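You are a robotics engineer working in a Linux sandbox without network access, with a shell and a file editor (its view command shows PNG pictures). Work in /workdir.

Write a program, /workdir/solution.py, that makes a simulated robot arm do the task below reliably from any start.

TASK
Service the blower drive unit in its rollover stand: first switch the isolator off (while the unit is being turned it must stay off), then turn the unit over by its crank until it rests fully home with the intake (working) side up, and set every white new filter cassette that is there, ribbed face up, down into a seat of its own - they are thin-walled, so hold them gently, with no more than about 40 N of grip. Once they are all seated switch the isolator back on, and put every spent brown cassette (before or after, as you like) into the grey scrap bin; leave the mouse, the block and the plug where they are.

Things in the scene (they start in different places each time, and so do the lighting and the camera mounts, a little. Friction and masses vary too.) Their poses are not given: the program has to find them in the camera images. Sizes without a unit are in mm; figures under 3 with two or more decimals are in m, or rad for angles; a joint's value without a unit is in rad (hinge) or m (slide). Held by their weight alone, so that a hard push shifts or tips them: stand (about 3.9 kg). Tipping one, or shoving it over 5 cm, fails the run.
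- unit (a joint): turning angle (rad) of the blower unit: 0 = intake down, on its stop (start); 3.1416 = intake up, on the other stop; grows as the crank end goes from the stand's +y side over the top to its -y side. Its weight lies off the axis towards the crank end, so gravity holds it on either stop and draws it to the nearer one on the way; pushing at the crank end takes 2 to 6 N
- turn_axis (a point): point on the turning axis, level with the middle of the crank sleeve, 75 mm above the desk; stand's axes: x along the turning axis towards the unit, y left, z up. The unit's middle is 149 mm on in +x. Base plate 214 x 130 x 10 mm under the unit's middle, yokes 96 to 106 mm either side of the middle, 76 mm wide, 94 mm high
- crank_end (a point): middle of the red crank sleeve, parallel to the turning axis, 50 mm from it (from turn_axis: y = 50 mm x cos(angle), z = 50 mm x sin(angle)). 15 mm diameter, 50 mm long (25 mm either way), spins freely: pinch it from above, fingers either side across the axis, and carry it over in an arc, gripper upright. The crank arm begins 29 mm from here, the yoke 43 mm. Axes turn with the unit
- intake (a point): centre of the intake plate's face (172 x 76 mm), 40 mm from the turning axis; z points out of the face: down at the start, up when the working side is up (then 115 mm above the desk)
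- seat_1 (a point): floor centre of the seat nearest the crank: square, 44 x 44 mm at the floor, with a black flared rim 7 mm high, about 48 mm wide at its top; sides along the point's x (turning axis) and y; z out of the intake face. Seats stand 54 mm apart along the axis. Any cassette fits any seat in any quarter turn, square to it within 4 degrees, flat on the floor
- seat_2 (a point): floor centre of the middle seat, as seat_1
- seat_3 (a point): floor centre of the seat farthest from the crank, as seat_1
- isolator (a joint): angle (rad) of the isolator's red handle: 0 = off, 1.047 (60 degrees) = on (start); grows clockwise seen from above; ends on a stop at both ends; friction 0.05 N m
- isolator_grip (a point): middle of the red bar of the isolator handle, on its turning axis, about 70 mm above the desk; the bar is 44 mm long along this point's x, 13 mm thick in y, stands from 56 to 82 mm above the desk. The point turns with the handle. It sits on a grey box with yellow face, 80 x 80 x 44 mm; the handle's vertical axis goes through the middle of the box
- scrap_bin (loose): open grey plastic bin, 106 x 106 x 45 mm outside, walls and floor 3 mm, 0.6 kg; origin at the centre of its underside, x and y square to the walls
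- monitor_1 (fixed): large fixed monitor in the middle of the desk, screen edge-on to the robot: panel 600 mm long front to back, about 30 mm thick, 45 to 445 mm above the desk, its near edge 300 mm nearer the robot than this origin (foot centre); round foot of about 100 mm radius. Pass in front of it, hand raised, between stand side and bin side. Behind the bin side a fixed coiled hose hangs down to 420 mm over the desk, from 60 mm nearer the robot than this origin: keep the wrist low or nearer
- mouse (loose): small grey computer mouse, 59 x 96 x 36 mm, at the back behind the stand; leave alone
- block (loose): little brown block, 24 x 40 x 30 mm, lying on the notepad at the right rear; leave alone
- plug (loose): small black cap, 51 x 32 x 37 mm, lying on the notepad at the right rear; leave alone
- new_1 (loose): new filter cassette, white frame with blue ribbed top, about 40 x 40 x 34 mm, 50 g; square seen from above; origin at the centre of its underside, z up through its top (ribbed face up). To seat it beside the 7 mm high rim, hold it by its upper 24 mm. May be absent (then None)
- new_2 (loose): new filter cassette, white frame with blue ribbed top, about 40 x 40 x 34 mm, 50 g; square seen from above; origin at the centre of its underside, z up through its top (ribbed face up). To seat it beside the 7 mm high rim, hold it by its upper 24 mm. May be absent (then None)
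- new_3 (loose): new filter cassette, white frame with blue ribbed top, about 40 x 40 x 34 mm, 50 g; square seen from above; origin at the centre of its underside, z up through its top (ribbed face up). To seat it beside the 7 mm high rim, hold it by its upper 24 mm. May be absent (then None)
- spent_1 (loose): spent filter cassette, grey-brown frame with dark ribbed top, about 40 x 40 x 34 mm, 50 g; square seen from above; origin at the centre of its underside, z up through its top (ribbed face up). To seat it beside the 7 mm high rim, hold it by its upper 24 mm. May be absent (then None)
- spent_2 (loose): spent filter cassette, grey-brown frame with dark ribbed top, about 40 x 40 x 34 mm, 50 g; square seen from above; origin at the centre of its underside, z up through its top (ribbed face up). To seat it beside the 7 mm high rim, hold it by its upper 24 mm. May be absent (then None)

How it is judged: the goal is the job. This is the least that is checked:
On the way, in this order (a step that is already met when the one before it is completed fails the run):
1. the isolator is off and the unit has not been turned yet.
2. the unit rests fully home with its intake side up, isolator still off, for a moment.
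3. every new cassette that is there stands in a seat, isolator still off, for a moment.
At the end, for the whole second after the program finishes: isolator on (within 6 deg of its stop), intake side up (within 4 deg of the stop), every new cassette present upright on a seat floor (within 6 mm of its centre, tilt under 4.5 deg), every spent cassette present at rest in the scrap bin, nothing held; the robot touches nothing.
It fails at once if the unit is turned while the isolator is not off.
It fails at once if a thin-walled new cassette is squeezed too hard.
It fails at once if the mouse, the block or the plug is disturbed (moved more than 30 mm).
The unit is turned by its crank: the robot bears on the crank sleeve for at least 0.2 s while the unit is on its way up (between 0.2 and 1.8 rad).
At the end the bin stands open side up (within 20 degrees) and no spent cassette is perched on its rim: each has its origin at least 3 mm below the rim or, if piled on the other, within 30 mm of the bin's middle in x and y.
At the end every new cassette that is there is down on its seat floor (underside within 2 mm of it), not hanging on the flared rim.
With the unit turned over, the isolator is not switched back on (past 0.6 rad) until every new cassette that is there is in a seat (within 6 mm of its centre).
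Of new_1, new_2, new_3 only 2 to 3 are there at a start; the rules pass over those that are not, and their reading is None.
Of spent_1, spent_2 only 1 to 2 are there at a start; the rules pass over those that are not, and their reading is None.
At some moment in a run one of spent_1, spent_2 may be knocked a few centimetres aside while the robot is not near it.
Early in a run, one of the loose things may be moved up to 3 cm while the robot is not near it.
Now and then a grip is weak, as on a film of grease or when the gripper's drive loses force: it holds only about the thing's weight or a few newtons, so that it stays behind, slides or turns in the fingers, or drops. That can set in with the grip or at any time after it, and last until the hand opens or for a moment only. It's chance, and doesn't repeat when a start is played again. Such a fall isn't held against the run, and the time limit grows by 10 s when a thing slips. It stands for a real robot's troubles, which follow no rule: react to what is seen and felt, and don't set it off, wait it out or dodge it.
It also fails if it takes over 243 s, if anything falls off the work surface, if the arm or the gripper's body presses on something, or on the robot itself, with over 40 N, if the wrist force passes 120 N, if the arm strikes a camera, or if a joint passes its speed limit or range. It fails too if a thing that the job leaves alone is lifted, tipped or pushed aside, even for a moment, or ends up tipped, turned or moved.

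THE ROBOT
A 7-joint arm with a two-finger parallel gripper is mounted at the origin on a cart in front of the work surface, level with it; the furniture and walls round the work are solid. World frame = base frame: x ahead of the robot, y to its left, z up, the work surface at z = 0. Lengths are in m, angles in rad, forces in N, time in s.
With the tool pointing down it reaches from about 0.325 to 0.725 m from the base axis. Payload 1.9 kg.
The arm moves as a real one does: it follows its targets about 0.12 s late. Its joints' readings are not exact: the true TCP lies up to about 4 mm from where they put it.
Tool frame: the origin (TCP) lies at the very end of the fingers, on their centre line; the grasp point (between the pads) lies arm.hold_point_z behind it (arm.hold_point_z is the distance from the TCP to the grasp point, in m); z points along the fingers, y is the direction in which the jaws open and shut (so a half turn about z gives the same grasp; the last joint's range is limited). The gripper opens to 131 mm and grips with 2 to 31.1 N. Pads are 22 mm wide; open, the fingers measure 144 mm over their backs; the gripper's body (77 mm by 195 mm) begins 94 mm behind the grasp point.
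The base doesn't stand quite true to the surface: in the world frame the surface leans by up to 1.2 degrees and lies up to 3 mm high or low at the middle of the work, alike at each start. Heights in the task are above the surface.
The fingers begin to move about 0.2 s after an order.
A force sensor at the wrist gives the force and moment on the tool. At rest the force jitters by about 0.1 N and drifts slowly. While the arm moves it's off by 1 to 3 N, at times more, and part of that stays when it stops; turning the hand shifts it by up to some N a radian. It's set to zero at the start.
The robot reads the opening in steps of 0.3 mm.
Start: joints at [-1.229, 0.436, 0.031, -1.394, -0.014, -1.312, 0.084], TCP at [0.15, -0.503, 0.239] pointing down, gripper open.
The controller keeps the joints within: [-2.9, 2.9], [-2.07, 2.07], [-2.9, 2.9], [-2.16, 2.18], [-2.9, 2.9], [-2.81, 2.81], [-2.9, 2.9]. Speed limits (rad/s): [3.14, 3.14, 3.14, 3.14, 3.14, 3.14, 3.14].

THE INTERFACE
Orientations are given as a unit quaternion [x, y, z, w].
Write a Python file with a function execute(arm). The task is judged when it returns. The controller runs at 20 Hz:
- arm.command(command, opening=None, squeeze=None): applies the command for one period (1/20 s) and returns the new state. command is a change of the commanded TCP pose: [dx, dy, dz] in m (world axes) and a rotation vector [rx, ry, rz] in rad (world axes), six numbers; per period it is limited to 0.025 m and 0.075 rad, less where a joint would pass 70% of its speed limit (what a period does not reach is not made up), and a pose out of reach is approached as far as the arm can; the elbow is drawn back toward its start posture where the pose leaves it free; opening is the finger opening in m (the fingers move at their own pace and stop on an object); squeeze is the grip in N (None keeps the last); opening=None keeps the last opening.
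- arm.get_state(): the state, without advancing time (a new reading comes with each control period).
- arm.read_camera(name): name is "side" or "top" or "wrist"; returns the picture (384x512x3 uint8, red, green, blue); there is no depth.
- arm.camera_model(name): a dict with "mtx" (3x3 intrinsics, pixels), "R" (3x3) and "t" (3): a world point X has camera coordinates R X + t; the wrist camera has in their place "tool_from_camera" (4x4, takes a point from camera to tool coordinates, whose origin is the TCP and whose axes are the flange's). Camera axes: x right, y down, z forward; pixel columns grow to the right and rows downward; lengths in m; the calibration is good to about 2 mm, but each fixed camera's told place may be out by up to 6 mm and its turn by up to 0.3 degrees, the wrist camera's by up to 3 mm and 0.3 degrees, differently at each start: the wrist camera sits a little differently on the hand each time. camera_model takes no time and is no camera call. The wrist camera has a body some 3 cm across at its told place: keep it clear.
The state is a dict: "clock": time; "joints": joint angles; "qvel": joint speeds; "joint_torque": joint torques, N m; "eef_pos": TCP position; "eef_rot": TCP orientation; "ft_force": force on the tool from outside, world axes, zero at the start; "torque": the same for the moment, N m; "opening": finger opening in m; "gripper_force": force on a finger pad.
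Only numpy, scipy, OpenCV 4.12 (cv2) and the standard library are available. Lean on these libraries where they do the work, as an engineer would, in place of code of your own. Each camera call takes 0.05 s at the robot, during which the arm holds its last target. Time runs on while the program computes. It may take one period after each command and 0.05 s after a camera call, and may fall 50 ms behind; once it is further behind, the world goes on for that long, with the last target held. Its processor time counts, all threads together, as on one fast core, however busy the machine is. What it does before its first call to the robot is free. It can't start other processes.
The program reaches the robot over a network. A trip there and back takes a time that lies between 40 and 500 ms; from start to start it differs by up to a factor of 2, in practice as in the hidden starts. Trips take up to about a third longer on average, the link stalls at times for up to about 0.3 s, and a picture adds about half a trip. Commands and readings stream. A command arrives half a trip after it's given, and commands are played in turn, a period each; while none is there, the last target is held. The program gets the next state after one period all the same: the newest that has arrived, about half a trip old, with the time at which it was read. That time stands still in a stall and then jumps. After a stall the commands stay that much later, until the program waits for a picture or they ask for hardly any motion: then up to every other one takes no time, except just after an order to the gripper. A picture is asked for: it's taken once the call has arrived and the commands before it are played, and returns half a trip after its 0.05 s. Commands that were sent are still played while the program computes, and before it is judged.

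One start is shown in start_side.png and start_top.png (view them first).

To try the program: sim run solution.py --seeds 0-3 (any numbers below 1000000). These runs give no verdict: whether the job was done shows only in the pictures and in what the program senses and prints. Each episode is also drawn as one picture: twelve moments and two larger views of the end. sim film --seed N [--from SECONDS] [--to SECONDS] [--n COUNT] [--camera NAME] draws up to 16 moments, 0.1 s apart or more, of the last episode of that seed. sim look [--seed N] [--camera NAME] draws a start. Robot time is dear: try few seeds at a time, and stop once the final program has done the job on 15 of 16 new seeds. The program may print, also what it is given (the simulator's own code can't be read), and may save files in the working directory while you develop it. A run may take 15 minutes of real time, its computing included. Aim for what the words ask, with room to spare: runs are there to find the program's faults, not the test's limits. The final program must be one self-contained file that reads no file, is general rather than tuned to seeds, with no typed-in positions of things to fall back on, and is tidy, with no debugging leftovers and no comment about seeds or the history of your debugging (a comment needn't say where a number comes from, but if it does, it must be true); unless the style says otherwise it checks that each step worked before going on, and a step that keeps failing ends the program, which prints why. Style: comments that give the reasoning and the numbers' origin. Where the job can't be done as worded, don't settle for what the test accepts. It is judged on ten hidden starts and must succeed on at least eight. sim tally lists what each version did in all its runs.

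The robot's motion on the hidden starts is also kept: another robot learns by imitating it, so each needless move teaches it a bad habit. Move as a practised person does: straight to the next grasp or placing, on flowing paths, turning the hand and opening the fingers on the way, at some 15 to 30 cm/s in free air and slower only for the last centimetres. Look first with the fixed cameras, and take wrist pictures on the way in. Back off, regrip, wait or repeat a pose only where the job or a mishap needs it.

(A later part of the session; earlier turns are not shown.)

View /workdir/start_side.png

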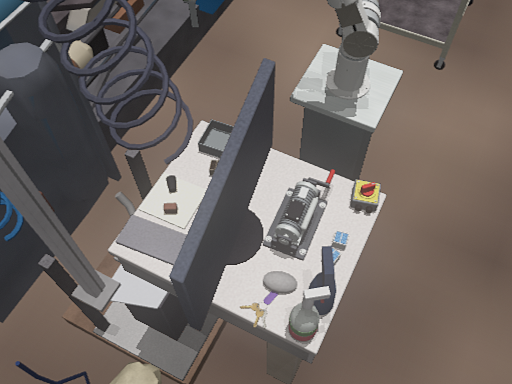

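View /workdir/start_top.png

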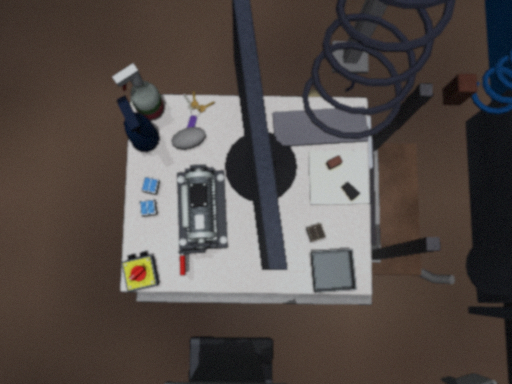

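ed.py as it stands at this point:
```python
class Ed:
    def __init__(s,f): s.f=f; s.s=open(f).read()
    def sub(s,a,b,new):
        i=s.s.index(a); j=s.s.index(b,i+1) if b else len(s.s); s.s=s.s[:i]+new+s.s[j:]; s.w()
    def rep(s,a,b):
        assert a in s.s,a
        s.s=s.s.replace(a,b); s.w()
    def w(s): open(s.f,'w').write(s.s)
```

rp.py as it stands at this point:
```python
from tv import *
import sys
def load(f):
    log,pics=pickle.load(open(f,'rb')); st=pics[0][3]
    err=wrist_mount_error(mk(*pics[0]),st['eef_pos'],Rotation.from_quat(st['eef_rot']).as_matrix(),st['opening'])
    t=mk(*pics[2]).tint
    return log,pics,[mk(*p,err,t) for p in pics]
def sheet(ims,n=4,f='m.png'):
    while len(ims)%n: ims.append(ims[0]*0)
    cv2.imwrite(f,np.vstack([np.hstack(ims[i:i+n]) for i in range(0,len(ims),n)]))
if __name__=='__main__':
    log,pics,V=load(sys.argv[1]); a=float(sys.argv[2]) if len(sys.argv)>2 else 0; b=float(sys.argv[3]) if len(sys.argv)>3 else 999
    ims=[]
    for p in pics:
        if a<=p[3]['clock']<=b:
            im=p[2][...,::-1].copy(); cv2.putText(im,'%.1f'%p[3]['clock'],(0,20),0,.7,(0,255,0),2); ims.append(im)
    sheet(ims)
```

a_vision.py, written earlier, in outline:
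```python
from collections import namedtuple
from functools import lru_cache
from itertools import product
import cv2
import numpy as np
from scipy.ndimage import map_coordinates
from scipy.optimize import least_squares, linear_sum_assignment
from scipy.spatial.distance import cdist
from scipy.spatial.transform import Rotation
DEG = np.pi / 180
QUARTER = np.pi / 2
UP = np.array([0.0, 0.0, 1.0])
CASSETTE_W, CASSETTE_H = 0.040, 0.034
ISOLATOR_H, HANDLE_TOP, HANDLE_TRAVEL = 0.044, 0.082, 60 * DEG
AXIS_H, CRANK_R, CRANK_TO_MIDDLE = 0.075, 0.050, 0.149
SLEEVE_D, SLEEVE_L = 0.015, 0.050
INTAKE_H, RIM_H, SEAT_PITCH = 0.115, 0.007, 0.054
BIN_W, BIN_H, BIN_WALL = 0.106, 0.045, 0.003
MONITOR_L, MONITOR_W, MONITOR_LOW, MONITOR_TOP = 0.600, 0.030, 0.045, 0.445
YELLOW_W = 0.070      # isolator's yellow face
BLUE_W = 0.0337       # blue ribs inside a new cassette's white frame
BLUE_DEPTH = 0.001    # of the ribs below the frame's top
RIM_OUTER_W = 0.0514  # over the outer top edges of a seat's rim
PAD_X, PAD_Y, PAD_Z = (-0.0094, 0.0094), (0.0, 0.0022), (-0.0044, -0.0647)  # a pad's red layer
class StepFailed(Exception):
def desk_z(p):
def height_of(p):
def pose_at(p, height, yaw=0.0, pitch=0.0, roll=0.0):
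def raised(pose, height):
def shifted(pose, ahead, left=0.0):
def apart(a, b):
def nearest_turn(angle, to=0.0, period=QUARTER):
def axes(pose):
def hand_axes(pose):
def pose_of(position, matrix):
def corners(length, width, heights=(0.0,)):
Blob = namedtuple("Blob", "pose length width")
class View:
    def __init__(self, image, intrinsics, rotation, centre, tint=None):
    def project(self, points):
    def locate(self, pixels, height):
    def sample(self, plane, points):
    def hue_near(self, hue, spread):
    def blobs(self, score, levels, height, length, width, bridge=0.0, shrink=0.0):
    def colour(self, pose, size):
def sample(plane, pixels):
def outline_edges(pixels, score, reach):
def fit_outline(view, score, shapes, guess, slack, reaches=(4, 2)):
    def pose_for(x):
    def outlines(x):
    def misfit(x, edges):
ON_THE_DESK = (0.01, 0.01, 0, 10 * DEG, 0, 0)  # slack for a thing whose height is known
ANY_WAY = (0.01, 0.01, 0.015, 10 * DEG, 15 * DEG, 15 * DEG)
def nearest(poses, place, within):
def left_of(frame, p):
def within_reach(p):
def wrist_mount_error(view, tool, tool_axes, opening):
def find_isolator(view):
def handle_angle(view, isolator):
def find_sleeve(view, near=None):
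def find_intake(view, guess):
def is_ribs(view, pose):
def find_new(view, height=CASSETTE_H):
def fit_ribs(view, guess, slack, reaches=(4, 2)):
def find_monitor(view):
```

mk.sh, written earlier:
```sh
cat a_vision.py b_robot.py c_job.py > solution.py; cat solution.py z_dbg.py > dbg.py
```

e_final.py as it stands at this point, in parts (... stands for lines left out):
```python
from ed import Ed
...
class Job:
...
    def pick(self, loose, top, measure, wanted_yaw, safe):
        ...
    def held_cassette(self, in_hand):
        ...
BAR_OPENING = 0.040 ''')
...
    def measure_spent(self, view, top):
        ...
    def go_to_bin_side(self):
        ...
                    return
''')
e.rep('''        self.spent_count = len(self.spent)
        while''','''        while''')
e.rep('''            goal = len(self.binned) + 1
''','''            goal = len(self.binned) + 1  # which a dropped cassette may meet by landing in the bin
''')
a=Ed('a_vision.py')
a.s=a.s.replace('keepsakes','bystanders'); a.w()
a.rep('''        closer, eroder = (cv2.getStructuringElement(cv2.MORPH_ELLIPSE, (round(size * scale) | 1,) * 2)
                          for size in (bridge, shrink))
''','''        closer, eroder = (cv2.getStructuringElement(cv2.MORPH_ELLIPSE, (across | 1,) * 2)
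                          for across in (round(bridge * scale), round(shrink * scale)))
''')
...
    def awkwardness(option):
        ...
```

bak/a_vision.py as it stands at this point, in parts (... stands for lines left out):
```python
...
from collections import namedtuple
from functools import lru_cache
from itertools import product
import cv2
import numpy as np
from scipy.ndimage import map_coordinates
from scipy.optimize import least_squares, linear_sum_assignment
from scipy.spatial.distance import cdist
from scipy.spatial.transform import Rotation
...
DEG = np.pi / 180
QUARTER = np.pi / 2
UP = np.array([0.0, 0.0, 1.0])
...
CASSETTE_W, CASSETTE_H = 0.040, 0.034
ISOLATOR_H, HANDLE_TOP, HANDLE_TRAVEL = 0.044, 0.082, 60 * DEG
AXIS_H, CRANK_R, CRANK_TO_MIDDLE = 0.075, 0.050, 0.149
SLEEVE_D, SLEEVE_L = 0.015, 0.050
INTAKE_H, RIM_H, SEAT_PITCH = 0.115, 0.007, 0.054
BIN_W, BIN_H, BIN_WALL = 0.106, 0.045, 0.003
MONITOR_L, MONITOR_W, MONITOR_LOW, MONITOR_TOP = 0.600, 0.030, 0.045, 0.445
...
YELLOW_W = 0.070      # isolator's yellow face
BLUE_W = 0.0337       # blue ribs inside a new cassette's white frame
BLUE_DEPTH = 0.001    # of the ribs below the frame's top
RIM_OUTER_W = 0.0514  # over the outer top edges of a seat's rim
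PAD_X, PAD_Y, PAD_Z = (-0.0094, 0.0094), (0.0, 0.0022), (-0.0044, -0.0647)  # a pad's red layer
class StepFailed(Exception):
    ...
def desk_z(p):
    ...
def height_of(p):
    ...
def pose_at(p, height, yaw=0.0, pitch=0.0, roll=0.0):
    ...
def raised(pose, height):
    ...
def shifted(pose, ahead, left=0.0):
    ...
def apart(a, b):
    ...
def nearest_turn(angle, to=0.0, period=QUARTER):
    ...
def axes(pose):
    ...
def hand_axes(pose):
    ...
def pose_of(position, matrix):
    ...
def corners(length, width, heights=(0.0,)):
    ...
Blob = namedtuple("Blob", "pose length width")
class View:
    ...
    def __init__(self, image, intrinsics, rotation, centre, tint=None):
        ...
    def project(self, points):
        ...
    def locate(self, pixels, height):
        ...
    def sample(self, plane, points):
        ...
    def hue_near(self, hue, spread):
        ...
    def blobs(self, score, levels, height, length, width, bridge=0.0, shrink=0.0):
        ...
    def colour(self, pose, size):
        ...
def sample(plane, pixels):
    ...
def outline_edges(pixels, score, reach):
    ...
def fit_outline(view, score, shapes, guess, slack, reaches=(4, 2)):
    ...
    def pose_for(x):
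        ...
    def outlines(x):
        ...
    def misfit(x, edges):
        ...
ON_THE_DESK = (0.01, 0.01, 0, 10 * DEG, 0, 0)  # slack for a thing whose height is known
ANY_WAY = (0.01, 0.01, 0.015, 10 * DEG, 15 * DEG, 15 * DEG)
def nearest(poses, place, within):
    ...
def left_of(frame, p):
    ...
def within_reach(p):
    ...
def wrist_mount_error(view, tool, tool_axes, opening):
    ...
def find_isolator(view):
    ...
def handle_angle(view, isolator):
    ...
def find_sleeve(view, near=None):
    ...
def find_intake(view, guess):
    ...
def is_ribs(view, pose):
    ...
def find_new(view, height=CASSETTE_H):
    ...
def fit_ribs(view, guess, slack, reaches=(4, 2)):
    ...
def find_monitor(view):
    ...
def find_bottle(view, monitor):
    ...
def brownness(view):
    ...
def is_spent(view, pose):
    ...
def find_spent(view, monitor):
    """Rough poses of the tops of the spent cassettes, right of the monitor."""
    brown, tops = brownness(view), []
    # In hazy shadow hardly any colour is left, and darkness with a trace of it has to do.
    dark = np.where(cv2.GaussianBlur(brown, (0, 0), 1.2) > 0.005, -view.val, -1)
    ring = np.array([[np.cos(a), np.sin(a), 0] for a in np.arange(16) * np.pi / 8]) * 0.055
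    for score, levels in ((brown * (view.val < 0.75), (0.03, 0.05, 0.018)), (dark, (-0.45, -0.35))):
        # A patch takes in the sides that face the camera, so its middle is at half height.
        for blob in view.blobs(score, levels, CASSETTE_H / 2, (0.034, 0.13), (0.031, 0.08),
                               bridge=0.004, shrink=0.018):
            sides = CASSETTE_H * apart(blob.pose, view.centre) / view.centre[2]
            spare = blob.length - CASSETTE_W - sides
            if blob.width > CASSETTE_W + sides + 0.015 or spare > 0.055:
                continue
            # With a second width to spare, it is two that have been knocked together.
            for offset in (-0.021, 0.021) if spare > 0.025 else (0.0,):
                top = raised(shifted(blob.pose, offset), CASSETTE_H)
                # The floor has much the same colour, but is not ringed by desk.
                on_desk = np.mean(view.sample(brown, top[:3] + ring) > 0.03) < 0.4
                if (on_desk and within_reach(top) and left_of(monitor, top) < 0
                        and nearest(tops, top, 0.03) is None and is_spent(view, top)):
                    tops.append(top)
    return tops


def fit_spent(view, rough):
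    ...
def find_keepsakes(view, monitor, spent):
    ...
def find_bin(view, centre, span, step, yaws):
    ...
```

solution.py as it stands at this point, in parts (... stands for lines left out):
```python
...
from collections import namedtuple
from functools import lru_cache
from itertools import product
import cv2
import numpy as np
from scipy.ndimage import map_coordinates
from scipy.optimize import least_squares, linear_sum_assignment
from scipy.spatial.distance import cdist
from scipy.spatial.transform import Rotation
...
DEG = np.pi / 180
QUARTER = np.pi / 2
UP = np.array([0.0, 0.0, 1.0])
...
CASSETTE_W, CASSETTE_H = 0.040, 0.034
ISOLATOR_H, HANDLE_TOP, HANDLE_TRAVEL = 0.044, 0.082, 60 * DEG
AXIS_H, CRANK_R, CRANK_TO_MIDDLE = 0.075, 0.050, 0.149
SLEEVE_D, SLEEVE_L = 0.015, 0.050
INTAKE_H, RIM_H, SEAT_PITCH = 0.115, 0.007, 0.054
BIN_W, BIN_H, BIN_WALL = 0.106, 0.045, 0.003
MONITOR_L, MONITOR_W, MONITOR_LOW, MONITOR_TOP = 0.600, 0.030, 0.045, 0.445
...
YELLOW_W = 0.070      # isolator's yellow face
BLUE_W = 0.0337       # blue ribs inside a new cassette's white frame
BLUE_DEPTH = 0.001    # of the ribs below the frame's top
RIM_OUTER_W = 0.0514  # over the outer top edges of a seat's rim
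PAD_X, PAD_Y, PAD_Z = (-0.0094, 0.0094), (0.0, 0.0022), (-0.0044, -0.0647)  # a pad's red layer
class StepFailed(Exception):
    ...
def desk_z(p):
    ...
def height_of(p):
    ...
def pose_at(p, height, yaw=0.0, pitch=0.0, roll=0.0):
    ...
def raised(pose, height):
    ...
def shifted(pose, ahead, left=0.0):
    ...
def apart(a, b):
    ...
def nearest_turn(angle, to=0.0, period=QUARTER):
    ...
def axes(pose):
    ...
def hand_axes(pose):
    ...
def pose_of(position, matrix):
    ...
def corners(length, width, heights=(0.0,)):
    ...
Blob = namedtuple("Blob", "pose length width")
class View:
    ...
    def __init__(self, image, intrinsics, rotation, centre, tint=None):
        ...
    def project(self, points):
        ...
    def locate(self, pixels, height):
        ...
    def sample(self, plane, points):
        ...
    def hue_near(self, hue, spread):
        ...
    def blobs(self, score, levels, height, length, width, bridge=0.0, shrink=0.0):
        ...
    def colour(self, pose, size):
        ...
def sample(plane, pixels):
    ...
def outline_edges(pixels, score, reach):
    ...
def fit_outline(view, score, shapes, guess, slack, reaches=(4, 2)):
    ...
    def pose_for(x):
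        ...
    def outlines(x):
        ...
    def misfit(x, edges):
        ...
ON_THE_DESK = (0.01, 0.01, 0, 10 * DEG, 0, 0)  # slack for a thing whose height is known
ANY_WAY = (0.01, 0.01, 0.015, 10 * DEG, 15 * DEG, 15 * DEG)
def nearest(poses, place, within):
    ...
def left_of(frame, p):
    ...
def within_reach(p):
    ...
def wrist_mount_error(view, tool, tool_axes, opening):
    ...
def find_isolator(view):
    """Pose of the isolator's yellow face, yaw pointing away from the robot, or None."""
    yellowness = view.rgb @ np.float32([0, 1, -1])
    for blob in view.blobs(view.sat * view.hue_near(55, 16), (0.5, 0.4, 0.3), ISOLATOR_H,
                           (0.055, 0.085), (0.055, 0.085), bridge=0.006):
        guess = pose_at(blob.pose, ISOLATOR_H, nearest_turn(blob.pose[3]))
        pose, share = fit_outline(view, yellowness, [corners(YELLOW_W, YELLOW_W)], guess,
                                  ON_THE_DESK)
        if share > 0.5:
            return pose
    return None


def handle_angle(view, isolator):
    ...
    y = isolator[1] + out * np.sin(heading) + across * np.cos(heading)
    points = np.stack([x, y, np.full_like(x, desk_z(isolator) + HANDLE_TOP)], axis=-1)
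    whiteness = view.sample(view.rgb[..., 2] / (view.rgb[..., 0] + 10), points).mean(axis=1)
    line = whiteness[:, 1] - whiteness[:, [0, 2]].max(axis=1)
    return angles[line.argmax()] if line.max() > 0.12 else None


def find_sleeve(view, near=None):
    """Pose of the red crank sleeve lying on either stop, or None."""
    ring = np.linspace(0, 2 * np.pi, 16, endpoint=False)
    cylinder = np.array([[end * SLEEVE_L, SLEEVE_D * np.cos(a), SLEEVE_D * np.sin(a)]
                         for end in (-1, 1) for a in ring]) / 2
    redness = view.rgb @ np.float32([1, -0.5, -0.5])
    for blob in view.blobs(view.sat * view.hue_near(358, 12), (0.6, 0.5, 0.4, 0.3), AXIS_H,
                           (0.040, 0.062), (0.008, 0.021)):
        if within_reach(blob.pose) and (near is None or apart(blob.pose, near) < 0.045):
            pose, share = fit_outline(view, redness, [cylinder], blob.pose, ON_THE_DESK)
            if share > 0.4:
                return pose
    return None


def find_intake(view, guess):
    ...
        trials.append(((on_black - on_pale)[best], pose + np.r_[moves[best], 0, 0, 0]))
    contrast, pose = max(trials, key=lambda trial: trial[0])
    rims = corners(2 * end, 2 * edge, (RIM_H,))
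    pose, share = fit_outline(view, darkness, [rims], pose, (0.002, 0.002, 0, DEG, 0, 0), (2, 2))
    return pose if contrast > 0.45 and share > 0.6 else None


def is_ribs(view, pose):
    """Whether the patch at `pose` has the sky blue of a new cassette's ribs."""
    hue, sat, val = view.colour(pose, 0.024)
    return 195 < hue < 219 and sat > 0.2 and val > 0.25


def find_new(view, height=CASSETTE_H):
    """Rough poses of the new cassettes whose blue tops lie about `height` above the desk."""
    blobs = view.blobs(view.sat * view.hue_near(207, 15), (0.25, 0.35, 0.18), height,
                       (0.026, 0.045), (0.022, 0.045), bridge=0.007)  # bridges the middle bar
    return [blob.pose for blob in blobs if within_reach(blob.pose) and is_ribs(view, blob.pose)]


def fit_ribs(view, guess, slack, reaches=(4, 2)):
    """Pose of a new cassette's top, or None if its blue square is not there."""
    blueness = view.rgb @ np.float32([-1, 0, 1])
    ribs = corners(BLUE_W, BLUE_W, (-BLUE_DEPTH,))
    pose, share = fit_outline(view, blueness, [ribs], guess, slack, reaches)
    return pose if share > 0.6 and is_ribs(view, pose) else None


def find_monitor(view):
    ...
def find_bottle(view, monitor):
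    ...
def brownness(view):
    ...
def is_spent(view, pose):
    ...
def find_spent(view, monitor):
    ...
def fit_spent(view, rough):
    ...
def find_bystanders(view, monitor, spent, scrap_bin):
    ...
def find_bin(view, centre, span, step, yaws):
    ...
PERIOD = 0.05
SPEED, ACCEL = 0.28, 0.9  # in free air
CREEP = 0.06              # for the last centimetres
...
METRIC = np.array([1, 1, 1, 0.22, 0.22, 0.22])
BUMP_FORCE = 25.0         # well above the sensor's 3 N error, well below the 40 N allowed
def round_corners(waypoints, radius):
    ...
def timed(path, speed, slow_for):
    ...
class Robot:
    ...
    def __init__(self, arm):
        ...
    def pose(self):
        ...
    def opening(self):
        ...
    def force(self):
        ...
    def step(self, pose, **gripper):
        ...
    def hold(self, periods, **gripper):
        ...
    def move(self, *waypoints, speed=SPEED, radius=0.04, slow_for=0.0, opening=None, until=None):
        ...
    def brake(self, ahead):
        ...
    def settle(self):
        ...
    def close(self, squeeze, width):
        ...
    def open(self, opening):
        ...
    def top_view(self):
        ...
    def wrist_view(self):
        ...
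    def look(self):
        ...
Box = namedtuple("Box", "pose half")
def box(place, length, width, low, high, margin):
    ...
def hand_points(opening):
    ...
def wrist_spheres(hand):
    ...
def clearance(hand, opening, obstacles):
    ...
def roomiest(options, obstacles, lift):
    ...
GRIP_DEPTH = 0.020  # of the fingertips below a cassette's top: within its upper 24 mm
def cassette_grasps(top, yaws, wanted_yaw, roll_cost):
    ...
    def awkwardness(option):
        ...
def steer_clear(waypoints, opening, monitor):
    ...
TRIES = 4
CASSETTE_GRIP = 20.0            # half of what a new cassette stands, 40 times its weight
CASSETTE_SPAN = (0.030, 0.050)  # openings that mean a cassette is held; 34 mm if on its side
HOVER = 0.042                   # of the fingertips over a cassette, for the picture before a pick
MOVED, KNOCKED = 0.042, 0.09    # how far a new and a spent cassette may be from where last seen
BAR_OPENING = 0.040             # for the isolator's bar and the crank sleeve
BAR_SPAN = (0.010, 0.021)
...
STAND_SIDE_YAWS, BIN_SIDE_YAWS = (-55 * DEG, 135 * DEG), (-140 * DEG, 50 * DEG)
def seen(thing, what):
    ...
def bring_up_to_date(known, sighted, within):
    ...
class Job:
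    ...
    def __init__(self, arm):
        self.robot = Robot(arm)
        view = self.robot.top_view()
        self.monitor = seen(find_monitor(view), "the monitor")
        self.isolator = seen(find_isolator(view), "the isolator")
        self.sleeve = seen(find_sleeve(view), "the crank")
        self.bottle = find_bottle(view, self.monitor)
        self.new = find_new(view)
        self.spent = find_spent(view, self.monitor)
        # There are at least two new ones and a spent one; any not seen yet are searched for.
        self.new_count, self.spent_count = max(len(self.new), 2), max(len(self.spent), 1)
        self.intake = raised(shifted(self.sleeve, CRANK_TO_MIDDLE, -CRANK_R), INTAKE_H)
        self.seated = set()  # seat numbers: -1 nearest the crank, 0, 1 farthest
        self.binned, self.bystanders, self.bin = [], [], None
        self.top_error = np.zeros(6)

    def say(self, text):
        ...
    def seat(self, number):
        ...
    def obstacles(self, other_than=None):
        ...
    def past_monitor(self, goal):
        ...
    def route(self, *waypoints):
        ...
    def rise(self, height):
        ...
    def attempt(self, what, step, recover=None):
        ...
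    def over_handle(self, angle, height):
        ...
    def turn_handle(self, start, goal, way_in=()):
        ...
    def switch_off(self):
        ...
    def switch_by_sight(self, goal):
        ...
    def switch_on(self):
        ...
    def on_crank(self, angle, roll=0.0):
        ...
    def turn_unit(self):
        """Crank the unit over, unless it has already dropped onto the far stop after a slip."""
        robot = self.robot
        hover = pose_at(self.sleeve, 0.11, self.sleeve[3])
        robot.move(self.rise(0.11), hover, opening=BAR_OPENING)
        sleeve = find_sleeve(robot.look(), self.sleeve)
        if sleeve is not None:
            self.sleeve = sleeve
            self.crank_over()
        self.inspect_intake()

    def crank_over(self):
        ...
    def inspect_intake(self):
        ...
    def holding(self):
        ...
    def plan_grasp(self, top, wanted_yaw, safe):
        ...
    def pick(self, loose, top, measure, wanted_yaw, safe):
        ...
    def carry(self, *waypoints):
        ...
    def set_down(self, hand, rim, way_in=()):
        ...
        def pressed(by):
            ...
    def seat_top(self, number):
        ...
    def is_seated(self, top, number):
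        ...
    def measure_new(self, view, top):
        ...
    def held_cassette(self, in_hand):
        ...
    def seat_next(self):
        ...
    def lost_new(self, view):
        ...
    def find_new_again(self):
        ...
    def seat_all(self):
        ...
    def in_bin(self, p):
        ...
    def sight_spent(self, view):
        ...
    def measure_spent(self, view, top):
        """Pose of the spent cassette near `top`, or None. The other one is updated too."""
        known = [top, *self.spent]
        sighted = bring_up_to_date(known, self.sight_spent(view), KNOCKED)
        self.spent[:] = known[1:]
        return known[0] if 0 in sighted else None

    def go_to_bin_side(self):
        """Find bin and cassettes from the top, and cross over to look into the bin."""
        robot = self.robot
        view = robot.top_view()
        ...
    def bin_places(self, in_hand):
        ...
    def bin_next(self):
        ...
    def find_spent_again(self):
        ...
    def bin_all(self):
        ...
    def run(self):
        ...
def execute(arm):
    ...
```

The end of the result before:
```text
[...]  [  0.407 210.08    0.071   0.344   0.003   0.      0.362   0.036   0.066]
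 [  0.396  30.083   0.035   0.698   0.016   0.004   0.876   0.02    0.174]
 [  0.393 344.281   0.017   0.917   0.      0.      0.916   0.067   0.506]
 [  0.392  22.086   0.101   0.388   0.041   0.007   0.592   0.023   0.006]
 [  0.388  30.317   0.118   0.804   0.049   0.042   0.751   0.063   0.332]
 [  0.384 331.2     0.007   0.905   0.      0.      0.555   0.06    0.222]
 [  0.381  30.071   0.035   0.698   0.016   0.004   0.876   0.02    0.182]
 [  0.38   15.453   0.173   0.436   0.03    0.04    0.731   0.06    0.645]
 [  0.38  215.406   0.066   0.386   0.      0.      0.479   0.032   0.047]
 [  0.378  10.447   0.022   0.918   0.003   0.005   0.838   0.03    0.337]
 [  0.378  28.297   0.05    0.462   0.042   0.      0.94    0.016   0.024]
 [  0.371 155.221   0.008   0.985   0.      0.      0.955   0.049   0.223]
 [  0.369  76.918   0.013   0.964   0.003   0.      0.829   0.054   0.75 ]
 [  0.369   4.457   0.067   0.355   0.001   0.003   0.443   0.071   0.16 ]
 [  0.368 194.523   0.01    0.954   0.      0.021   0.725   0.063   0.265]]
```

```bash
cd /workdir && python3 - <<'EOF'
from ed import Ed
a=Ed('a_vision.py')
a.rep('''                # The floor has much the same colour, but is not ringed by desk.
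                on_desk = np.mean(view.sample(brown, top[:3] + ring) > 0.03) < 0.4
''','''                # The floor has much the same colour, but is not ringed by something greyer.
                greyer = max(0.03, 0.85 * view.sample(brown, top[:3] + ring / 4).mean())
                on_desk = np.mean(view.sample(brown, top[:3] + ring) > greyer) < 0.4
''')
a.rep('''    for score, levels in ((brown * (view.val < 0.75), (0.03, 0.05, 0.018)), (dark, (-0.45, -0.35))):
''','''    for score, levels in ((brown * (view.val < 0.75), (0.03, 0.05, 0.018)),
                          (dark, (-0.45, -0.35, -0.56))):
''')
EOF
python3 t3.py | tail -1 | md5sum; python3 t18.py | awk '/pkl/ && $NF==0'; cat > t19.py <<'EOF'
from rp import *
import a_vision as A
np.set_printoptions(precision=2,suppress=True,linewidth=200)
for f in sorted(glob.glob('r/*.pkl')):
    log,pics,V=load(f); S=[];Y=[];R=[]
    for p,v in zip(pics[2:],V[2:]):
        st=p[3]
        if p[0]!='wrist' or st['eef_pos'][1]<-.1: continue
        h=height_of(st['eef_pos'])
        for H in (.034,h+.02):
            for q in find_new(v,H):
                if apart(q,st['eef_pos'])<.02: S.append(v.colour(q,.024))
    v=V[2]; i=find_isolator(v); Y=v.colour(shifted(i,.028),.004)
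    s=[(v,find_sleeve(v)) for v in V[4:5]]; R=[v.colour(q,.008) for v,q in s if q is not None]
    if S: S=np.array(S); print(f,'blue',S.min(0),S.max(0),'yellow',Y,'red',R)
EOF
python3 t19.py
```

```text
d41d8cd98f00b204e9800998ecf8427e  -
r/927810.pkl 38.5 [-4.738  0.001] [ 0.206 42.846  0.022  0.294  0.023  0.     0.38 ] 0
r/927810.pkl 43.2 [ 1.367 -2.873] [ 0.168 15.66   0.027  0.731  0.009  0.001  0.908] 0
r/927810.pkl 45.5 [ 1.302 -2.154] [ 0.336 15.246  0.027  0.721  0.008  0.002  0.917] 0
r/927810.pkl 46.3 [ 1.538 -2.476] [ 0.317 16.563  0.028  0.686  0.009  0.001  0.874] 0
r/927810.pkl 47.0 [ 1.655 -2.293] [ 0.206 13.321  0.026  0.708  0.007  0.     0.903] 0
r/1501.pkl blue [210.38   0.49   0.57] [210.72   0.51   0.86] yellow [56.59  0.54  1.11] red [array([0.6 , 0.75, 0.58], dtype=float32)]
r/795737.pkl blue [210.22   0.48   0.36] [211.17   0.54   0.62] yellow [47.56  0.61  0.59] red [array([1.3 , 0.8 , 0.34], dtype=float32)]
r/826503.pkl blue [209.05   0.49   0.86] [209.7    0.51   0.98] yellow [57.36  0.54  1.02] red [array([0.6 , 0.74, 0.89], dtype=float32)]
r/834685.pkl blue [209.87   0.48   0.71] [211.63   0.55   0.95] yellow [59.31  0.55  0.97] red [array([1.11, 0.77, 0.85], dtype=float32)]
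r/838381.pkl blue [210.31   0.48   0.65] [210.73   0.49   0.94] yellow [50.5   0.57  1.04] red [array([1.25, 0.64, 0.84], dtype=float32)]
r/886391.pkl blue [209.68   0.46   0.43] [210.44   0.52   0.64] yellow [47.42  0.61  0.58] red [array([1.24, 0.76, 0.39], dtype=float32)]
r/887009.pkl blue [210.68   0.5    0.55] [210.9    0.51   0.62] yellow [51.73  0.5   1.02] red [array([1.36, 0.76, 0.49], dtype=float32)]
r/910192.pkl blue [212.29   0.3    0.83] [214.9    0.43   0.93] yellow [50.9   0.53  1.05] red [array([1.11, 0.39, 0.82], dtype=float32)]
r/921312.pkl blue [210.75   0.44   0.53] [210.88   0.48   0.61] yellow [59.03  0.53  0.97] red [array([1.26, 0.76, 0.66], dtype=float32)]
r/927013.pkl blue [210.46   0.48   0.57] [211.29   0.51   0.97] yellow [54.99  0.54  1.08] red [array([1.04, 0.67, 0.61], dtype=float32)]
r/927527.pkl blue [207.97   0.44   0.41] [210.36   0.51   0.59] yellow [47.28  0.61  0.5 ] red [array([1.11, 0.76, 0.4 ], dtype=float32)]
r/927810.pkl blue [210.52   0.47   0.58] [211.32   0.5    0.98] yellow [55.11  0.54  1.08] red [array([1.03, 0.68, 0.76], dtype=float32)]
r/936883.pkl blue [210.99   0.5    0.88] [211.53   0.53   0.97] yellow [55.95  0.56  1.09] red [array([1.23, 0.75, 0.78], dtype=float32)]
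r/943112.pkl blue [207.43   0.34   0.62] [211.21   0.43   0.77] yellow [42.06  0.59  0.77] red [array([1.53, 0.65, 0.67], dtype=float32)]
r/944089.pkl blue [210.97   0.43   0.53] [211.92   0.48   0.68] yellow [44.9   0.58  0.72] red [array([0.99, 0.64, 0.57], dtype=float32)]
r/947022.pkl blue [208.39   0.46   0.56] [211.51   0.53   0.78] yellow [60.43  0.52  1.02] red [array([0.96, 0.76, 0.49], dtype=float32)]
r/951582.pkl blue [210.82   0.43   0.75] [212.16   0.48   0.98] yellow [53.75  0.53  0.98] red [array([0.88, 0.59, 0.72], dtype=float32)]
r/954314.pkl blue [210.1    0.49   0.46] [210.6    0.54   0.71] yellow [54.1   0.57  1.09] red [array([0.92, 0.77, 0.45], dtype=float32)]
r/963192.pkl blue [209.17   0.44   0.43] [211.21   0.5    0.6 ] yellow [42.73  0.63  0.82] red [array([1.14, 0.78, 0.47], dtype=float32)]
r/966189.pkl blue [211.25   0.43   0.5 ] [212.66   0.47   0.79] yellow [45.82  0.58  0.65] red [array([1.29, 0.68, 0.5 ], dtype=float32)]
r/969388.pkl blue [211.97   0.42   0.52] [213.21   0.47   0.84] yellow [46.9   0.58  0.96] red [array([5.87, 0.72, 0.5 ], dtype=float32)]
r/973725.pkl blue [210.65   0.4    0.57] [214.05   0.44   0.7 ] yellow [59.18  0.52  0.96] red [array([6.17, 0.73, 0.54], dtype=float32)]
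r/987714.pkl blue [209.3    0.4    0.53] [210.94   0.46   1.  ] yellow [45.79  0.52  0.61] red [array([0.85, 0.63, 0.94], dtype=float32)]
r/990573.pkl blue [210.62   0.5    0.48] [211.16   0.53   0.75] yellow [55.73  0.52  1.05] red [array([0.71, 0.77, 0.42], dtype=float32)]
Traceback (most recent call last):
  File "/workdir/t3.py", line 9, in <module>
    bo=find_bottle(v,mo); nw=find_new(v); t1=time.time(); sp=find_spent(v,mo); bl=find_bystanders(v,mo,sp); N.append((len(nw),len(sp))); t2=time.time(); bi=find_bin(v,shifted(mo,-0.2,-0.24),0.15,0.003,np.arange(-40,50,5)*DEG); t3=time.time()
                                                                                  ~~~~~~~~~~~~~~~^^^^^^^^^
TypeError: find_bystanders() missing 1 required positional argument: 'scrap_bin'
```

```bash
cd /workdir && sed -i 's/bl=find_bystanders(v,mo,sp); //; s/t3=time.time()$/t3=time.time(); bl=find_bystanders(v,mo,sp,bi)/' t3.py && python3 t3.py | tail -1 | md5sum
cat > t20.py <<'EOF'
from rp import *
from collections import Counter,defaultdict
np.set_printoptions(precision=2,suppress=True,linewidth=200)
A=float(sys.argv[1]); rng=np.random.default_rng(1); C=Counter(); E=defaultdict(list)
def hazed(p,v,at):
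    im=p[2].astype(np.float32); c=v.project(at[:3])+rng.normal(0,15,2); y,x=np.mgrid[:384,:512]
    a=(A*np.exp(-((x-c[0])**2+(y-c[1])**2)/(2*60**2)))[...,None]
    veil=cv2.GaussianBlur(im,(0,0),30)*.5+.5*np.percentile(im.reshape(-1,3),85,axis=0)
    return View(np.clip(im*(1-a)+a*veil+rng.normal(0,1.5,im.shape)*a,0,255).astype(np.uint8),v.intrinsics,v.rotation,v.centre,None if v is V[2] else v.tint)
def test(n,fn,p,v):
    a=fn(v)
    if a is None: return None
    w=hazed(p,v,a); b=fn(w); C[n,'all']+=1
    if b is None: C[n,'miss']+=1; print(n,f,round(p[3]['clock'],1),w.colour(a,.02))
    else: E[n].append([apart(a,b)*1e3,abs(a[2]-b[2])*1e3,abs(nearest_turn(a[3]-b[3]))/DEG,np.hypot(*(a-b)[4:])/DEG])
    return a
for f in sorted(glob.glob('r/*.pkl')):
    if '910192' in f: continue
    log,pics,V=load(f); mo=find_monitor(V[1])
    i=test('iso',find_isolator,pics[2],V[2])
    w=hazed(pics[2],V[2],raised(i,.08)); a,b=handle_angle(V[2],i),handle_angle(w,i); C['handle','all']+=1; C['handle','miss']+= b is None or abs(a-b)>.15
    s=test('sleeve',find_sleeve,pics[4],V[4])
    if s is not None: test('intake',lambda v:find_intake(v,raised(shifted(s,.149,-.05),.115)),pics[5],V[5])
    for p,v in zip(pics[6:],V[6:]):
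        if p[0]!='wrist': continue
        st=p[3]; x=st['eef_pos']; h=height_of(x); R=Rotation.from_quat(st['eef_rot']).as_matrix(); yaw=np.arctan2(R[1,0],R[0,0])
        if x[1]>0 and .07<h<.085:
            def fn(v):
                r=nearest(find_new(v),x,.04); return None if r is None else fit_ribs(v,r,ON_THE_DESK)
            test('new',fn,p,v)
        if x[1]>0 and .12<h<.135 and st['opening']>.042:
            r=nearest(find_new(v,.149),x,.02)
            if r is not None: test('seated',lambda v:fit_ribs(v,r,(0.004, 0.004, 0.004, 4 * DEG, 6 * DEG, 6 * DEG)),p,v)
        if x[1]<-.15 and h<.09:
            g=pose_at(x[:2]-0.008*R[:2,2],.034,yaw)
            def fn(v):
                r=nearest(find_spent(v,mo),x,.03); r=None if r is None else fit_spent(v,r)
                return fit_spent(v,g) if r is None else r
            test('spent',fn,p,v)
print(sorted(C.items()))
for n in E: print(n,np.percentile(E[n],[50,100],axis=0).ravel())
EOF
python3 t20.py 0.4; python3 t20.py 0.55 | tail -40
```

```text
0222cf73430da3c8fb442f4de81c3980  -
spent r/987714.pkl 44.5 [34.41  0.02  0.44]
[(('handle', 'all'), 23), (('handle', 'miss'), np.int64(0)), (('intake', 'all'), 20), (('iso', 'all'), 23), (('new', 'all'), 56), (('seated', 'all'), 48), (('sleeve', 'all'), 23), (('spent', 'all'), 31), (('spent', 'miss'), 1)]
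iso [0.01 0.   0.02 0.   0.03 0.05 0.05 0.  ]
sleeve [  0.19   0.01   0.14   0.   106.12   0.93  24.14   0.  ]
intake [0.1  0.   0.04 0.   0.41 0.   0.24 0.  ]
new [0.02 0.   0.04 0.   0.06 0.03 0.11 0.  ]
seated [0.03 0.09 0.03 0.21 0.12 0.31 0.18 1.19]
spent [0.24 0.01 0.45 0.   0.73 0.08 1.68 0.  ]
sleeve r/795737.pkl 8.8 [1.42 0.18 0.6 ]
new r/795737.pkl 21.8 [211.46   0.19   0.6 ]
sleeve r/921312.pkl 8.9 [2.79 0.22 0.79]
sleeve r/927527.pkl 8.7 [2.76 0.18 0.61]
new r/927527.pkl 15.7 [210.28   0.19   0.63]
new r/927527.pkl 21.8 [210.36   0.19   0.61]
new r/943112.pkl 15.6 [208.72   0.17   0.81]
new r/943112.pkl 21.4 [212.07   0.15   0.76]
sleeve r/944089.pkl 8.9 [1.28 0.19 0.73]
sleeve r/947022.pkl 8.9 [0.27 0.17 0.7 ]
sleeve r/951582.pkl 8.6 [1.59 0.18 0.78]
sleeve r/954314.pkl 9.4 [2.03 0.18 0.65]
new r/963192.pkl 15.8 [212.19   0.18   0.68]
new r/963192.pkl 22.2 [212.8    0.16   0.64]
new r/963192.pkl 29.1 [212.25   0.2    0.6 ]
seated r/963192.pkl 33.8 [210.13   0.2    0.59]
new r/966189.pkl 22.8 [213.79   0.17   0.68]
new r/966189.pkl 29.0 [213.58   0.18   0.67]
new r/969388.pkl 22.5 [215.22   0.16   0.6 ]
new r/973725.pkl 17.6 [215.26   0.17   0.73]
new r/973725.pkl 23.9 [215.46   0.17   0.7 ]
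spent r/987714.pkl 44.5 [36.58  0.02  0.51]
spent r/987714.pkl 48.7 [33.86  0.03  0.5 ]
spent r/987714.pkl 54.0 [29.02  0.03  0.5 ]
sleeve r/990573.pkl 9.0 [0.68 0.16 0.72]
spent r/990573.pkl 43.6 [25.02  0.07  0.63]
[(('handle', 'all'), 23), (('handle', 'miss'), np.int64(0)), (('intake', 'all'), 20), (('iso', 'all'), 23), (('new', 'all'), 56), (('new', 'miss'), 13), (('seated', 'all'), 48), (('seated', 'miss'), 1), (('sleeve', 'all'), 23), (('sleeve', 'miss'), 8), (('spent', 'all'), 31), (('spent', 'miss'), 4)]
iso [0.01 0.   0.02 0.   0.03 0.01 0.08 0.  ]
sleeve [  1.71   0.02   0.68   0.   105.11   1.41  22.54   0.  ]
intake [0.13 0.   0.05 0.   0.5  0.   0.23 0.  ]
new [0.02 0.01 0.05 0.   0.08 0.1  0.26 0.  ]
seated [0.04 0.11 0.06 0.27 0.18 0.38 0.22 1.73]
spent [0.31 0.01 0.45 0.   5.55 0.1  4.31 0.  ]
```

```bash
cd /workdir && python3 - <<'EOF'
from ed import Ed
a=Ed('a_vision.py')
a.rep('''def find_sleeve(view, near=None):
    """Pose of the red crank sleeve lying on either stop, or None."""''','''def find_sleeve(view, isolator, near=None):
    """Pose of the red crank sleeve lying on either stop, or None.

    The isolator's bar has nearly the same size and colour, so it is passed over.
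    """''')
a.rep('''    for blob in view.blobs(view.sat * view.hue_near(358, 12), (0.6, 0.5, 0.4, 0.3), AXIS_H,
                           (0.040, 0.062), (0.008, 0.021)):
        if within_reach(blob.pose) and (near is None or apart(blob.pose, near) < 0.045):
''','''    for blob in view.blobs(view.sat * view.hue_near(358, 12), (0.6, 0.5, 0.4, 0.3, 0.2, 0.13),
                           AXIS_H, (0.040, 0.062), (0.008, 0.021)):
        if (within_reach(blob.pose) and apart(blob.pose, isolator) > YELLOW_W / 2
                and (near is None or apart(blob.pose, near) < 0.045)):
''')
a.rep("view.hue_near(55, 16), (0.5, 0.4, 0.3), ISOLATOR_H,","view.hue_near(53, 18), (0.5, 0.4, 0.3, 0.2), ISOLATOR_H,")
a.rep('''    """Whether the patch at `pose` has the sky blue of a new cassette's ribs."""
''','''    """Whether the patch at `pose` has the sky blue of a new cassette's ribs.

    Measured in pictures, its hue is 207 to 215 degrees and its saturation 0.5, or 0.3 in haze.
    """
''')
a.rep("195 < hue < 219 and sat > 0.2 and val > 0.25","195 < hue < 219 and sat > 0.12 and val > 0.25")
a.rep("(0.25, 0.35, 0.18), height,","(0.25, 0.35, 0.18, 0.12), height,")
e=Ed('c_job.py')
e.rep("find_sleeve(view)","find_sleeve(view, self.isolator)")
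e.rep("find_sleeve(robot.look(), self.sleeve)","find_sleeve(robot.look(), self.isolator, self.sleeve)")
e.rep('''        self.spent[:] = known[1:]
        return known[0] if 0 in sighted else None
''','''        self.spent[:] = known[1:]
        if 0 in sighted:
            return known[0]
        # Haze or a warm shadow can hide its patch of colour, yet leave its outline to be fitted.
        top = fit_spent(view, top)
        return top if top is not None and nearest(self.spent, top, 0.03) is None else None
''')
EOF
sh mk.sh; sed -i 's/find_sleeve(v)/find_sleeve(v,find_isolator(v))/' t3.py t16.py; sed -i "s/test('sleeve',find_sleeve,/test('sleeve',lambda v:find_sleeve(v,i),/" t20.py
python3 t3.py | tail -1 | md5sum; python3 t16.py | awk '$4!="h" || $5>0.02 || $2<2'; python3 t20.py 0.55
python3 - <<'EOF'
import sys; sys.path.insert(0,'.')
from rp import *
import importlib.util
sp=importlib.util.spec_from_file_location('old','bak/a_vision.py'); O=importlib.util.module_from_spec(sp); sp.loader.exec_module(O)
d=0;n=0
for f in sorted(glob.glob('r/*.pkl')):
    log,pics,V=load(f); mo=find_monitor(V[1])
    for p,v in zip(pics[1:],V[1:]):
        n+=1; y=p[3]['eef_pos'][1]
        if p[0]=='top' or y>-.1:
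            for H in (.034,.152):
                a,b=O.find_new(v,H),find_new(v,H)
                if len(a)!=len(b): print('new',f,p[0],round(p[3]['clock'],1),H,[(F(q),F(fit_ribs(v,q,ANY_WAY)),v.colour(q,.024).round(2)) for q in b if nearest(a,q,.01) is None])
        if p[0]=='top' or y<-.1:
            a,b=O.find_spent(v,mo),find_spent(v,mo)
            x=[(F(q),F(fit_spent(v,q))) for q in b if nearest(a,q,.01) is None and (p[0]=='top' or fit_spent(v,q) is not None)]
            if x: print('spent',f,p[0],round(p[3]['clock'],1),x)
print(n)
EOF
awk 'length>100' solution.py
```

```text
0222cf73430da3c8fb442f4de81c3980  -
spent r/987714.pkl 44.5 [38.08  0.02  0.52]
spent r/990573.pkl 43.6 [25.56  0.07  0.62]
[(('handle', 'all'), 23), (('handle', 'miss'), np.int64(0)), (('intake', 'all'), 22), (('iso', 'all'), 23), (('new', 'all'), 56), (('seated', 'all'), 48), (('sleeve', 'all'), 23), (('spent', 'all'), 31), (('spent', 'miss'), 2)]
iso [0.01 0.   0.02 0.   0.03 0.02 0.06 0.  ]
sleeve [ 0.33  0.01  0.4   0.   81.46  1.47 22.54  0.  ]
intake [0.13 0.   0.05 0.   0.5  0.   0.23 0.  ]
new [0.02 0.01 0.05 0.   0.08 0.09 0.26 0.  ]
seated [0.04 0.11 0.06 0.26 0.18 0.38 0.14 1.73]
spent [0.31 0.01 0.45 0.   5.55 0.1  4.31 0.  ]
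new r/838381.pkl wrist 20.7 0.152 [(array([642.9, 106. , 153.1,   2. ]), array([641.5, 107.7, 147.6,  -0.1]), array([216.9,   0.3,   0.6], dtype=float32))]
spent r/910192.pkl wrist 43.8 [(array([ 574.2, -231.4,   31.9,   74.5]), array([ 575.9, -229.8,   31.9,   75.4]))]
spent r/910192.pkl wrist 45.3 [(array([ 573.2, -232.6,   31.8,   73.9]), array([ 575.4, -230.6,   31.8,   75.3]))]
spent r/910192.pkl wrist 46.0 [(array([ 573.2, -232.3,   31.8,   70.6]), array([ 574.9, -230.4,   31.8,   74.9]))]
spent r/910192.pkl wrist 48.2 [(array([ 574.3, -230.8,   31.9,   74.1]), array([ 575. , -229.5,   31.9,   78.1]))]
spent r/910192.pkl wrist 49.0 [(array([ 573.3, -232.5,   31.8,   71.3]), array([ 574.7, -230.1,   31.8,   75.2]))]
spent r/910192.pkl wrist 51.1 [(array([ 574. , -231.1,   31.9,   75.8]), array([ 574.6, -229.5,   31.9,   77.3]))]
new r/927527.pkl top 31.1 0.152 [(array([494.9,  26.3, 149.6, -74. ]), None, array([212. ,   0.1,   0.3], dtype=float32))]
spent r/943112.pkl wrist 36.2 [(array([ 565.9, -311.9,   31.2,  -85.3]), array([ 565.9, -312.7,   31.2,  -85.7]))]
new r/954314.pkl wrist 21.9 0.152 [(array([594.3, 227.9, 152.8,   6.7]), None, array([212.3,   0.2,   0.5], dtype=float32))]
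425
```

```bash
cd /workdir && python3 - <<'EOF'
from rp import *
np.set_printoptions(precision=2,suppress=True,linewidth=200)
P=[pickle.load(open(p,'rb')) for p in sorted(glob.glob('d/p*.pkl'))]
T=[mk('top',P[0]['top'][0],cv2.imread(p)[...,::-1],None) for p in sorted(glob.glob('looks/top*.png'))]+[mk('top',D['top'][0],D['top'][1][0],None) for D in P]
for f in sorted(glob.glob('r/*.pkl')):
    log,pics,V=load(f); T.append(V[1]); i=find_isolator(V[2]); v=V[4]; a=find_sleeve(v,i); b=find_sleeve(v,i,find_sleeve(V[1],find_isolator(V[1])))
    if a is None or b is None or apart(a,b)>.002: print(f,F(a),F(b),pics[4][3]['eef_pos'])
C=np.array([v.colour(q,.024) for v in T for q in find_new(v)]); C=np.c_[C,C[:,1]*C[:,2]]; print(np.percentile(C,[0,2,50,98,100],axis=0))
O=[]
for v in T:
    nw=find_new(v)
    for b in v.blobs(v.sat*v.hue_near(207,15),(0.25,.35,.18,.12),.034,(0.02,.06),(.015,.06),bridge=.007):
        if nearest(nw,b.pose,.02) is None and within_reach(b.pose): O.append(np.r_[b.pose[:2],b.length*1e3,b.width*1e3,v.colour(b.pose,.024)])
print(len(T),np.array(O))
EOF
```

```text
[[196.75   0.4    0.6    0.35]
 [203.31   0.44   0.86   0.41]
 [210.28   0.53   0.97   0.52]
 [211.73   0.59   1.06   0.56]
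 [212.7    0.59   1.08   0.57]]
84 [[  0.48  -0.09  23.19 ... 222.55   0.21   0.47]
 [  0.51  -0.1   38.28 ... 222.27   0.21   0.48]
 [  0.54  -0.08  36.65 ... 222.17   0.23   0.48]
 ...
 [  0.55   0.02  32.13 ... 210.36   0.15   0.19]
 [  0.64   0.03  32.44 ... 212.51   0.15   0.19]
 [  0.53   0.12  29.48 ... 205.88   0.12   0.55]]
```

```bash
cd /workdir && python3 - <<'EOF'
from ed import Ed
a=Ed('a_vision.py')
a.sub('def is_ribs(','def fit_ribs(','''def is_ribs(view, pose, least_colour):
    """Whether the patch at `pose` has the sky blue of a new cassette's ribs.

    Measured in pictures, its hue is 207 to 215 degrees, or down to 197 when overexposed.
    """
    hue, sat, val = view.colour(pose, 0.024)
    return 184 < hue < 219 and sat * val > least_colour and val > 0.25


def find_new(view, height=CASSETTE_H, least_colour=FAINT_BLUE):
    """Rough poses of the new cassettes whose blue tops lie about `height` above the desk."""
    blobs = view.blobs(view.sat * view.hue_near(203, 19), (0.25, 0.35, 0.18, 0.12), height,
                       (0.026, 0.045), (0.022, 0.045), bridge=0.007)  # bridges the middle bar
    return [blob.pose for blob in blobs
            if within_reach(blob.pose) and is_ribs(view, blob.pose, least_colour)]


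''')
a.rep("share > 0.6 and is_ribs(view, pose)","share > 0.6 and is_ribs(view, pose, FAINT_BLUE)")
a.rep('''def is_ribs(''','''# Saturation times value: the ribs have 0.35 or more in the top camera, and the monitor up to
# about 0.1. Haze in a wrist picture takes much of it, but there the outline is checked too.
CLEAR_BLUE, FAINT_BLUE = 0.16, 0.07


def is_ribs(''')
e=Ed('c_job.py')
e.rep("self.new = find_new(view)\n","self.new = find_new(view, least_colour=CLEAR_BLUE)\n")
EOF
sh mk.sh; sed -i 's/nw=find_new(v);/nw=find_new(v,least_colour=CLEAR_BLUE);/' t3.py; sed -i "s/lambda v:find_sleeve(v,i),/lambda v:find_sleeve(v,i,find_sleeve(V[1],i)),/" t20.py
python3 t3.py | tail -1 | md5sum; python3 t20.py 0.55; awk 'length>100' solution.py
python3 - <<'EOF'
from rp import *
np.set_printoptions(precision=2,suppress=True,linewidth=200)
P=[pickle.load(open(p,'rb')) for p in sorted(glob.glob('d/p*.pkl'))]
I=[(P[0]['top'][0],cv2.imread(p)[...,::-1]) for p in sorted(glob.glob('looks/top*.png'))]+[(D['top'][0],D['top'][1][0]) for D in P]
for f in sorted(glob.glob('r/*.pkl')): I.append(pickle.load(open(f,'rb'))[1][1][1:3])
mx=0;e=[]
import importlib.util
sp=importlib.util.spec_from_file_location('old','bak/a_vision.py'); O=importlib.util.module_from_spec(sp); sp.loader.exec_module(O)
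for m,im in I:
    v=mk('top',m,im,None); nw=find_new(v,least_colour=CLEAR_BLUE); old=O.find_new(v); assert len(nw)==len(old); e+=[apart(q,nearest(old,q,1)) for q in nw]
    assert apart(find_sleeve(v,find_isolator(v)),O.find_sleeve(v))<.001 and apart(find_isolator(v),O.find_isolator(v))<.001 and len(O.find_spent(v,find_monitor(v)))==len(find_spent(v,find_monitor(v)))
    for b in v.blobs(v.sat*v.hue_near(203,19),(0.25,.35,.18,.12),.034,(0.02,.06),(.015,.06),bridge=.007):
        if nearest(nw,b.pose,.02) is None and within_reach(b.pose): c=v.colour(b.pose,.024); mx=max(mx,c[1]*c[2])
print(len(I),mx,max(e))
EOF
```

```text
0222cf73430da3c8fb442f4de81c3980  -
spent r/987714.pkl 44.5 [38.08  0.02  0.52]
spent r/990573.pkl 43.6 [25.56  0.07  0.62]
[(('handle', 'all'), 23), (('handle', 'miss'), np.int64(0)), (('intake', 'all'), 22), (('iso', 'all'), 23), (('new', 'all'), 56), (('seated', 'all'), 48), (('sleeve', 'all'), 23), (('spent', 'all'), 31), (('spent', 'miss'), 2)]
iso [0.01 0.   0.02 0.   0.03 0.02 0.06 0.  ]
sleeve [0.33 0.01 0.22 0.   3.36 0.02 2.3  0.  ]
intake [0.13 0.   0.05 0.   0.5  0.   0.23 0.  ]
new [0.02 0.01 0.05 0.   0.08 0.09 0.26 0.  ]
seated [0.04 0.11 0.06 0.26 0.18 0.38 0.14 1.73]
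spent [0.31 0.01 0.45 0.   5.55 0.1  4.31 0.  ]
84 0.14340991 0.0
```

```bash
cd /workdir && python3 - <<'EOF'
from ed import Ed
a=Ed('a_vision.py')
a.sub("# Saturation times value","def is_ribs(",'''# Saturation times value. In top pictures the ribs have 0.35 or more, other bluish things up to
# 0.15. Haze in a wrist picture takes much of it, but there the outline is checked too.
CLEAR_BLUE, FAINT_BLUE = 0.2, 0.07


''')
EOF
sh mk.sh; python3 t3.py | tail -1 | md5sum; md5sum solution.py; sim run solution.py --seeds 301-302 | grep -v -E "printed|drawn"
```

```text
0222cf73430da3c8fb442f4de81c3980  -
2230cc4623d429e6ca3a2c13f164eb05  solution.py
seed 301: ran (49.57 s, 0.18 s of it while the program computed)
  peaks (forces smoothed over 0.04 s; joint_speed as a share of its limit): {'wrist_N': 12.64, 'joint_speed': 0.37}
      8.5 s  isolator off
     14.7 s  intake side up
     21.1 s  new cassette 1 of 3 seated
     27.8 s  new cassette 2 of 3 seated
     34.4 s  new cassette 3 of 3 seated
     39.0 s  isolator on
     47.5 s  spent cassette 1 of 1 in the bin
     48.2 s  done
seed 302: ran (48.31 s, 0.39 s of it while the program computed)
  peaks (forces smoothed over 0.04 s; joint_speed as a share of its limit): {'wrist_N': 12.59, 'joint_speed': 0.38}
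      7.5 s  isolator off
     13.8 s  intake side up
     19.8 s  new cassette 1 of 2 seated
     26.4 s  new cassette 2 of 2 seated
     31.3 s  isolator on
     40.3 s  spent cassette 1 of 2 in the bin
     46.1 s  spent cassette 2 of 2 in the bin
     46.9 s  done
2 run
```

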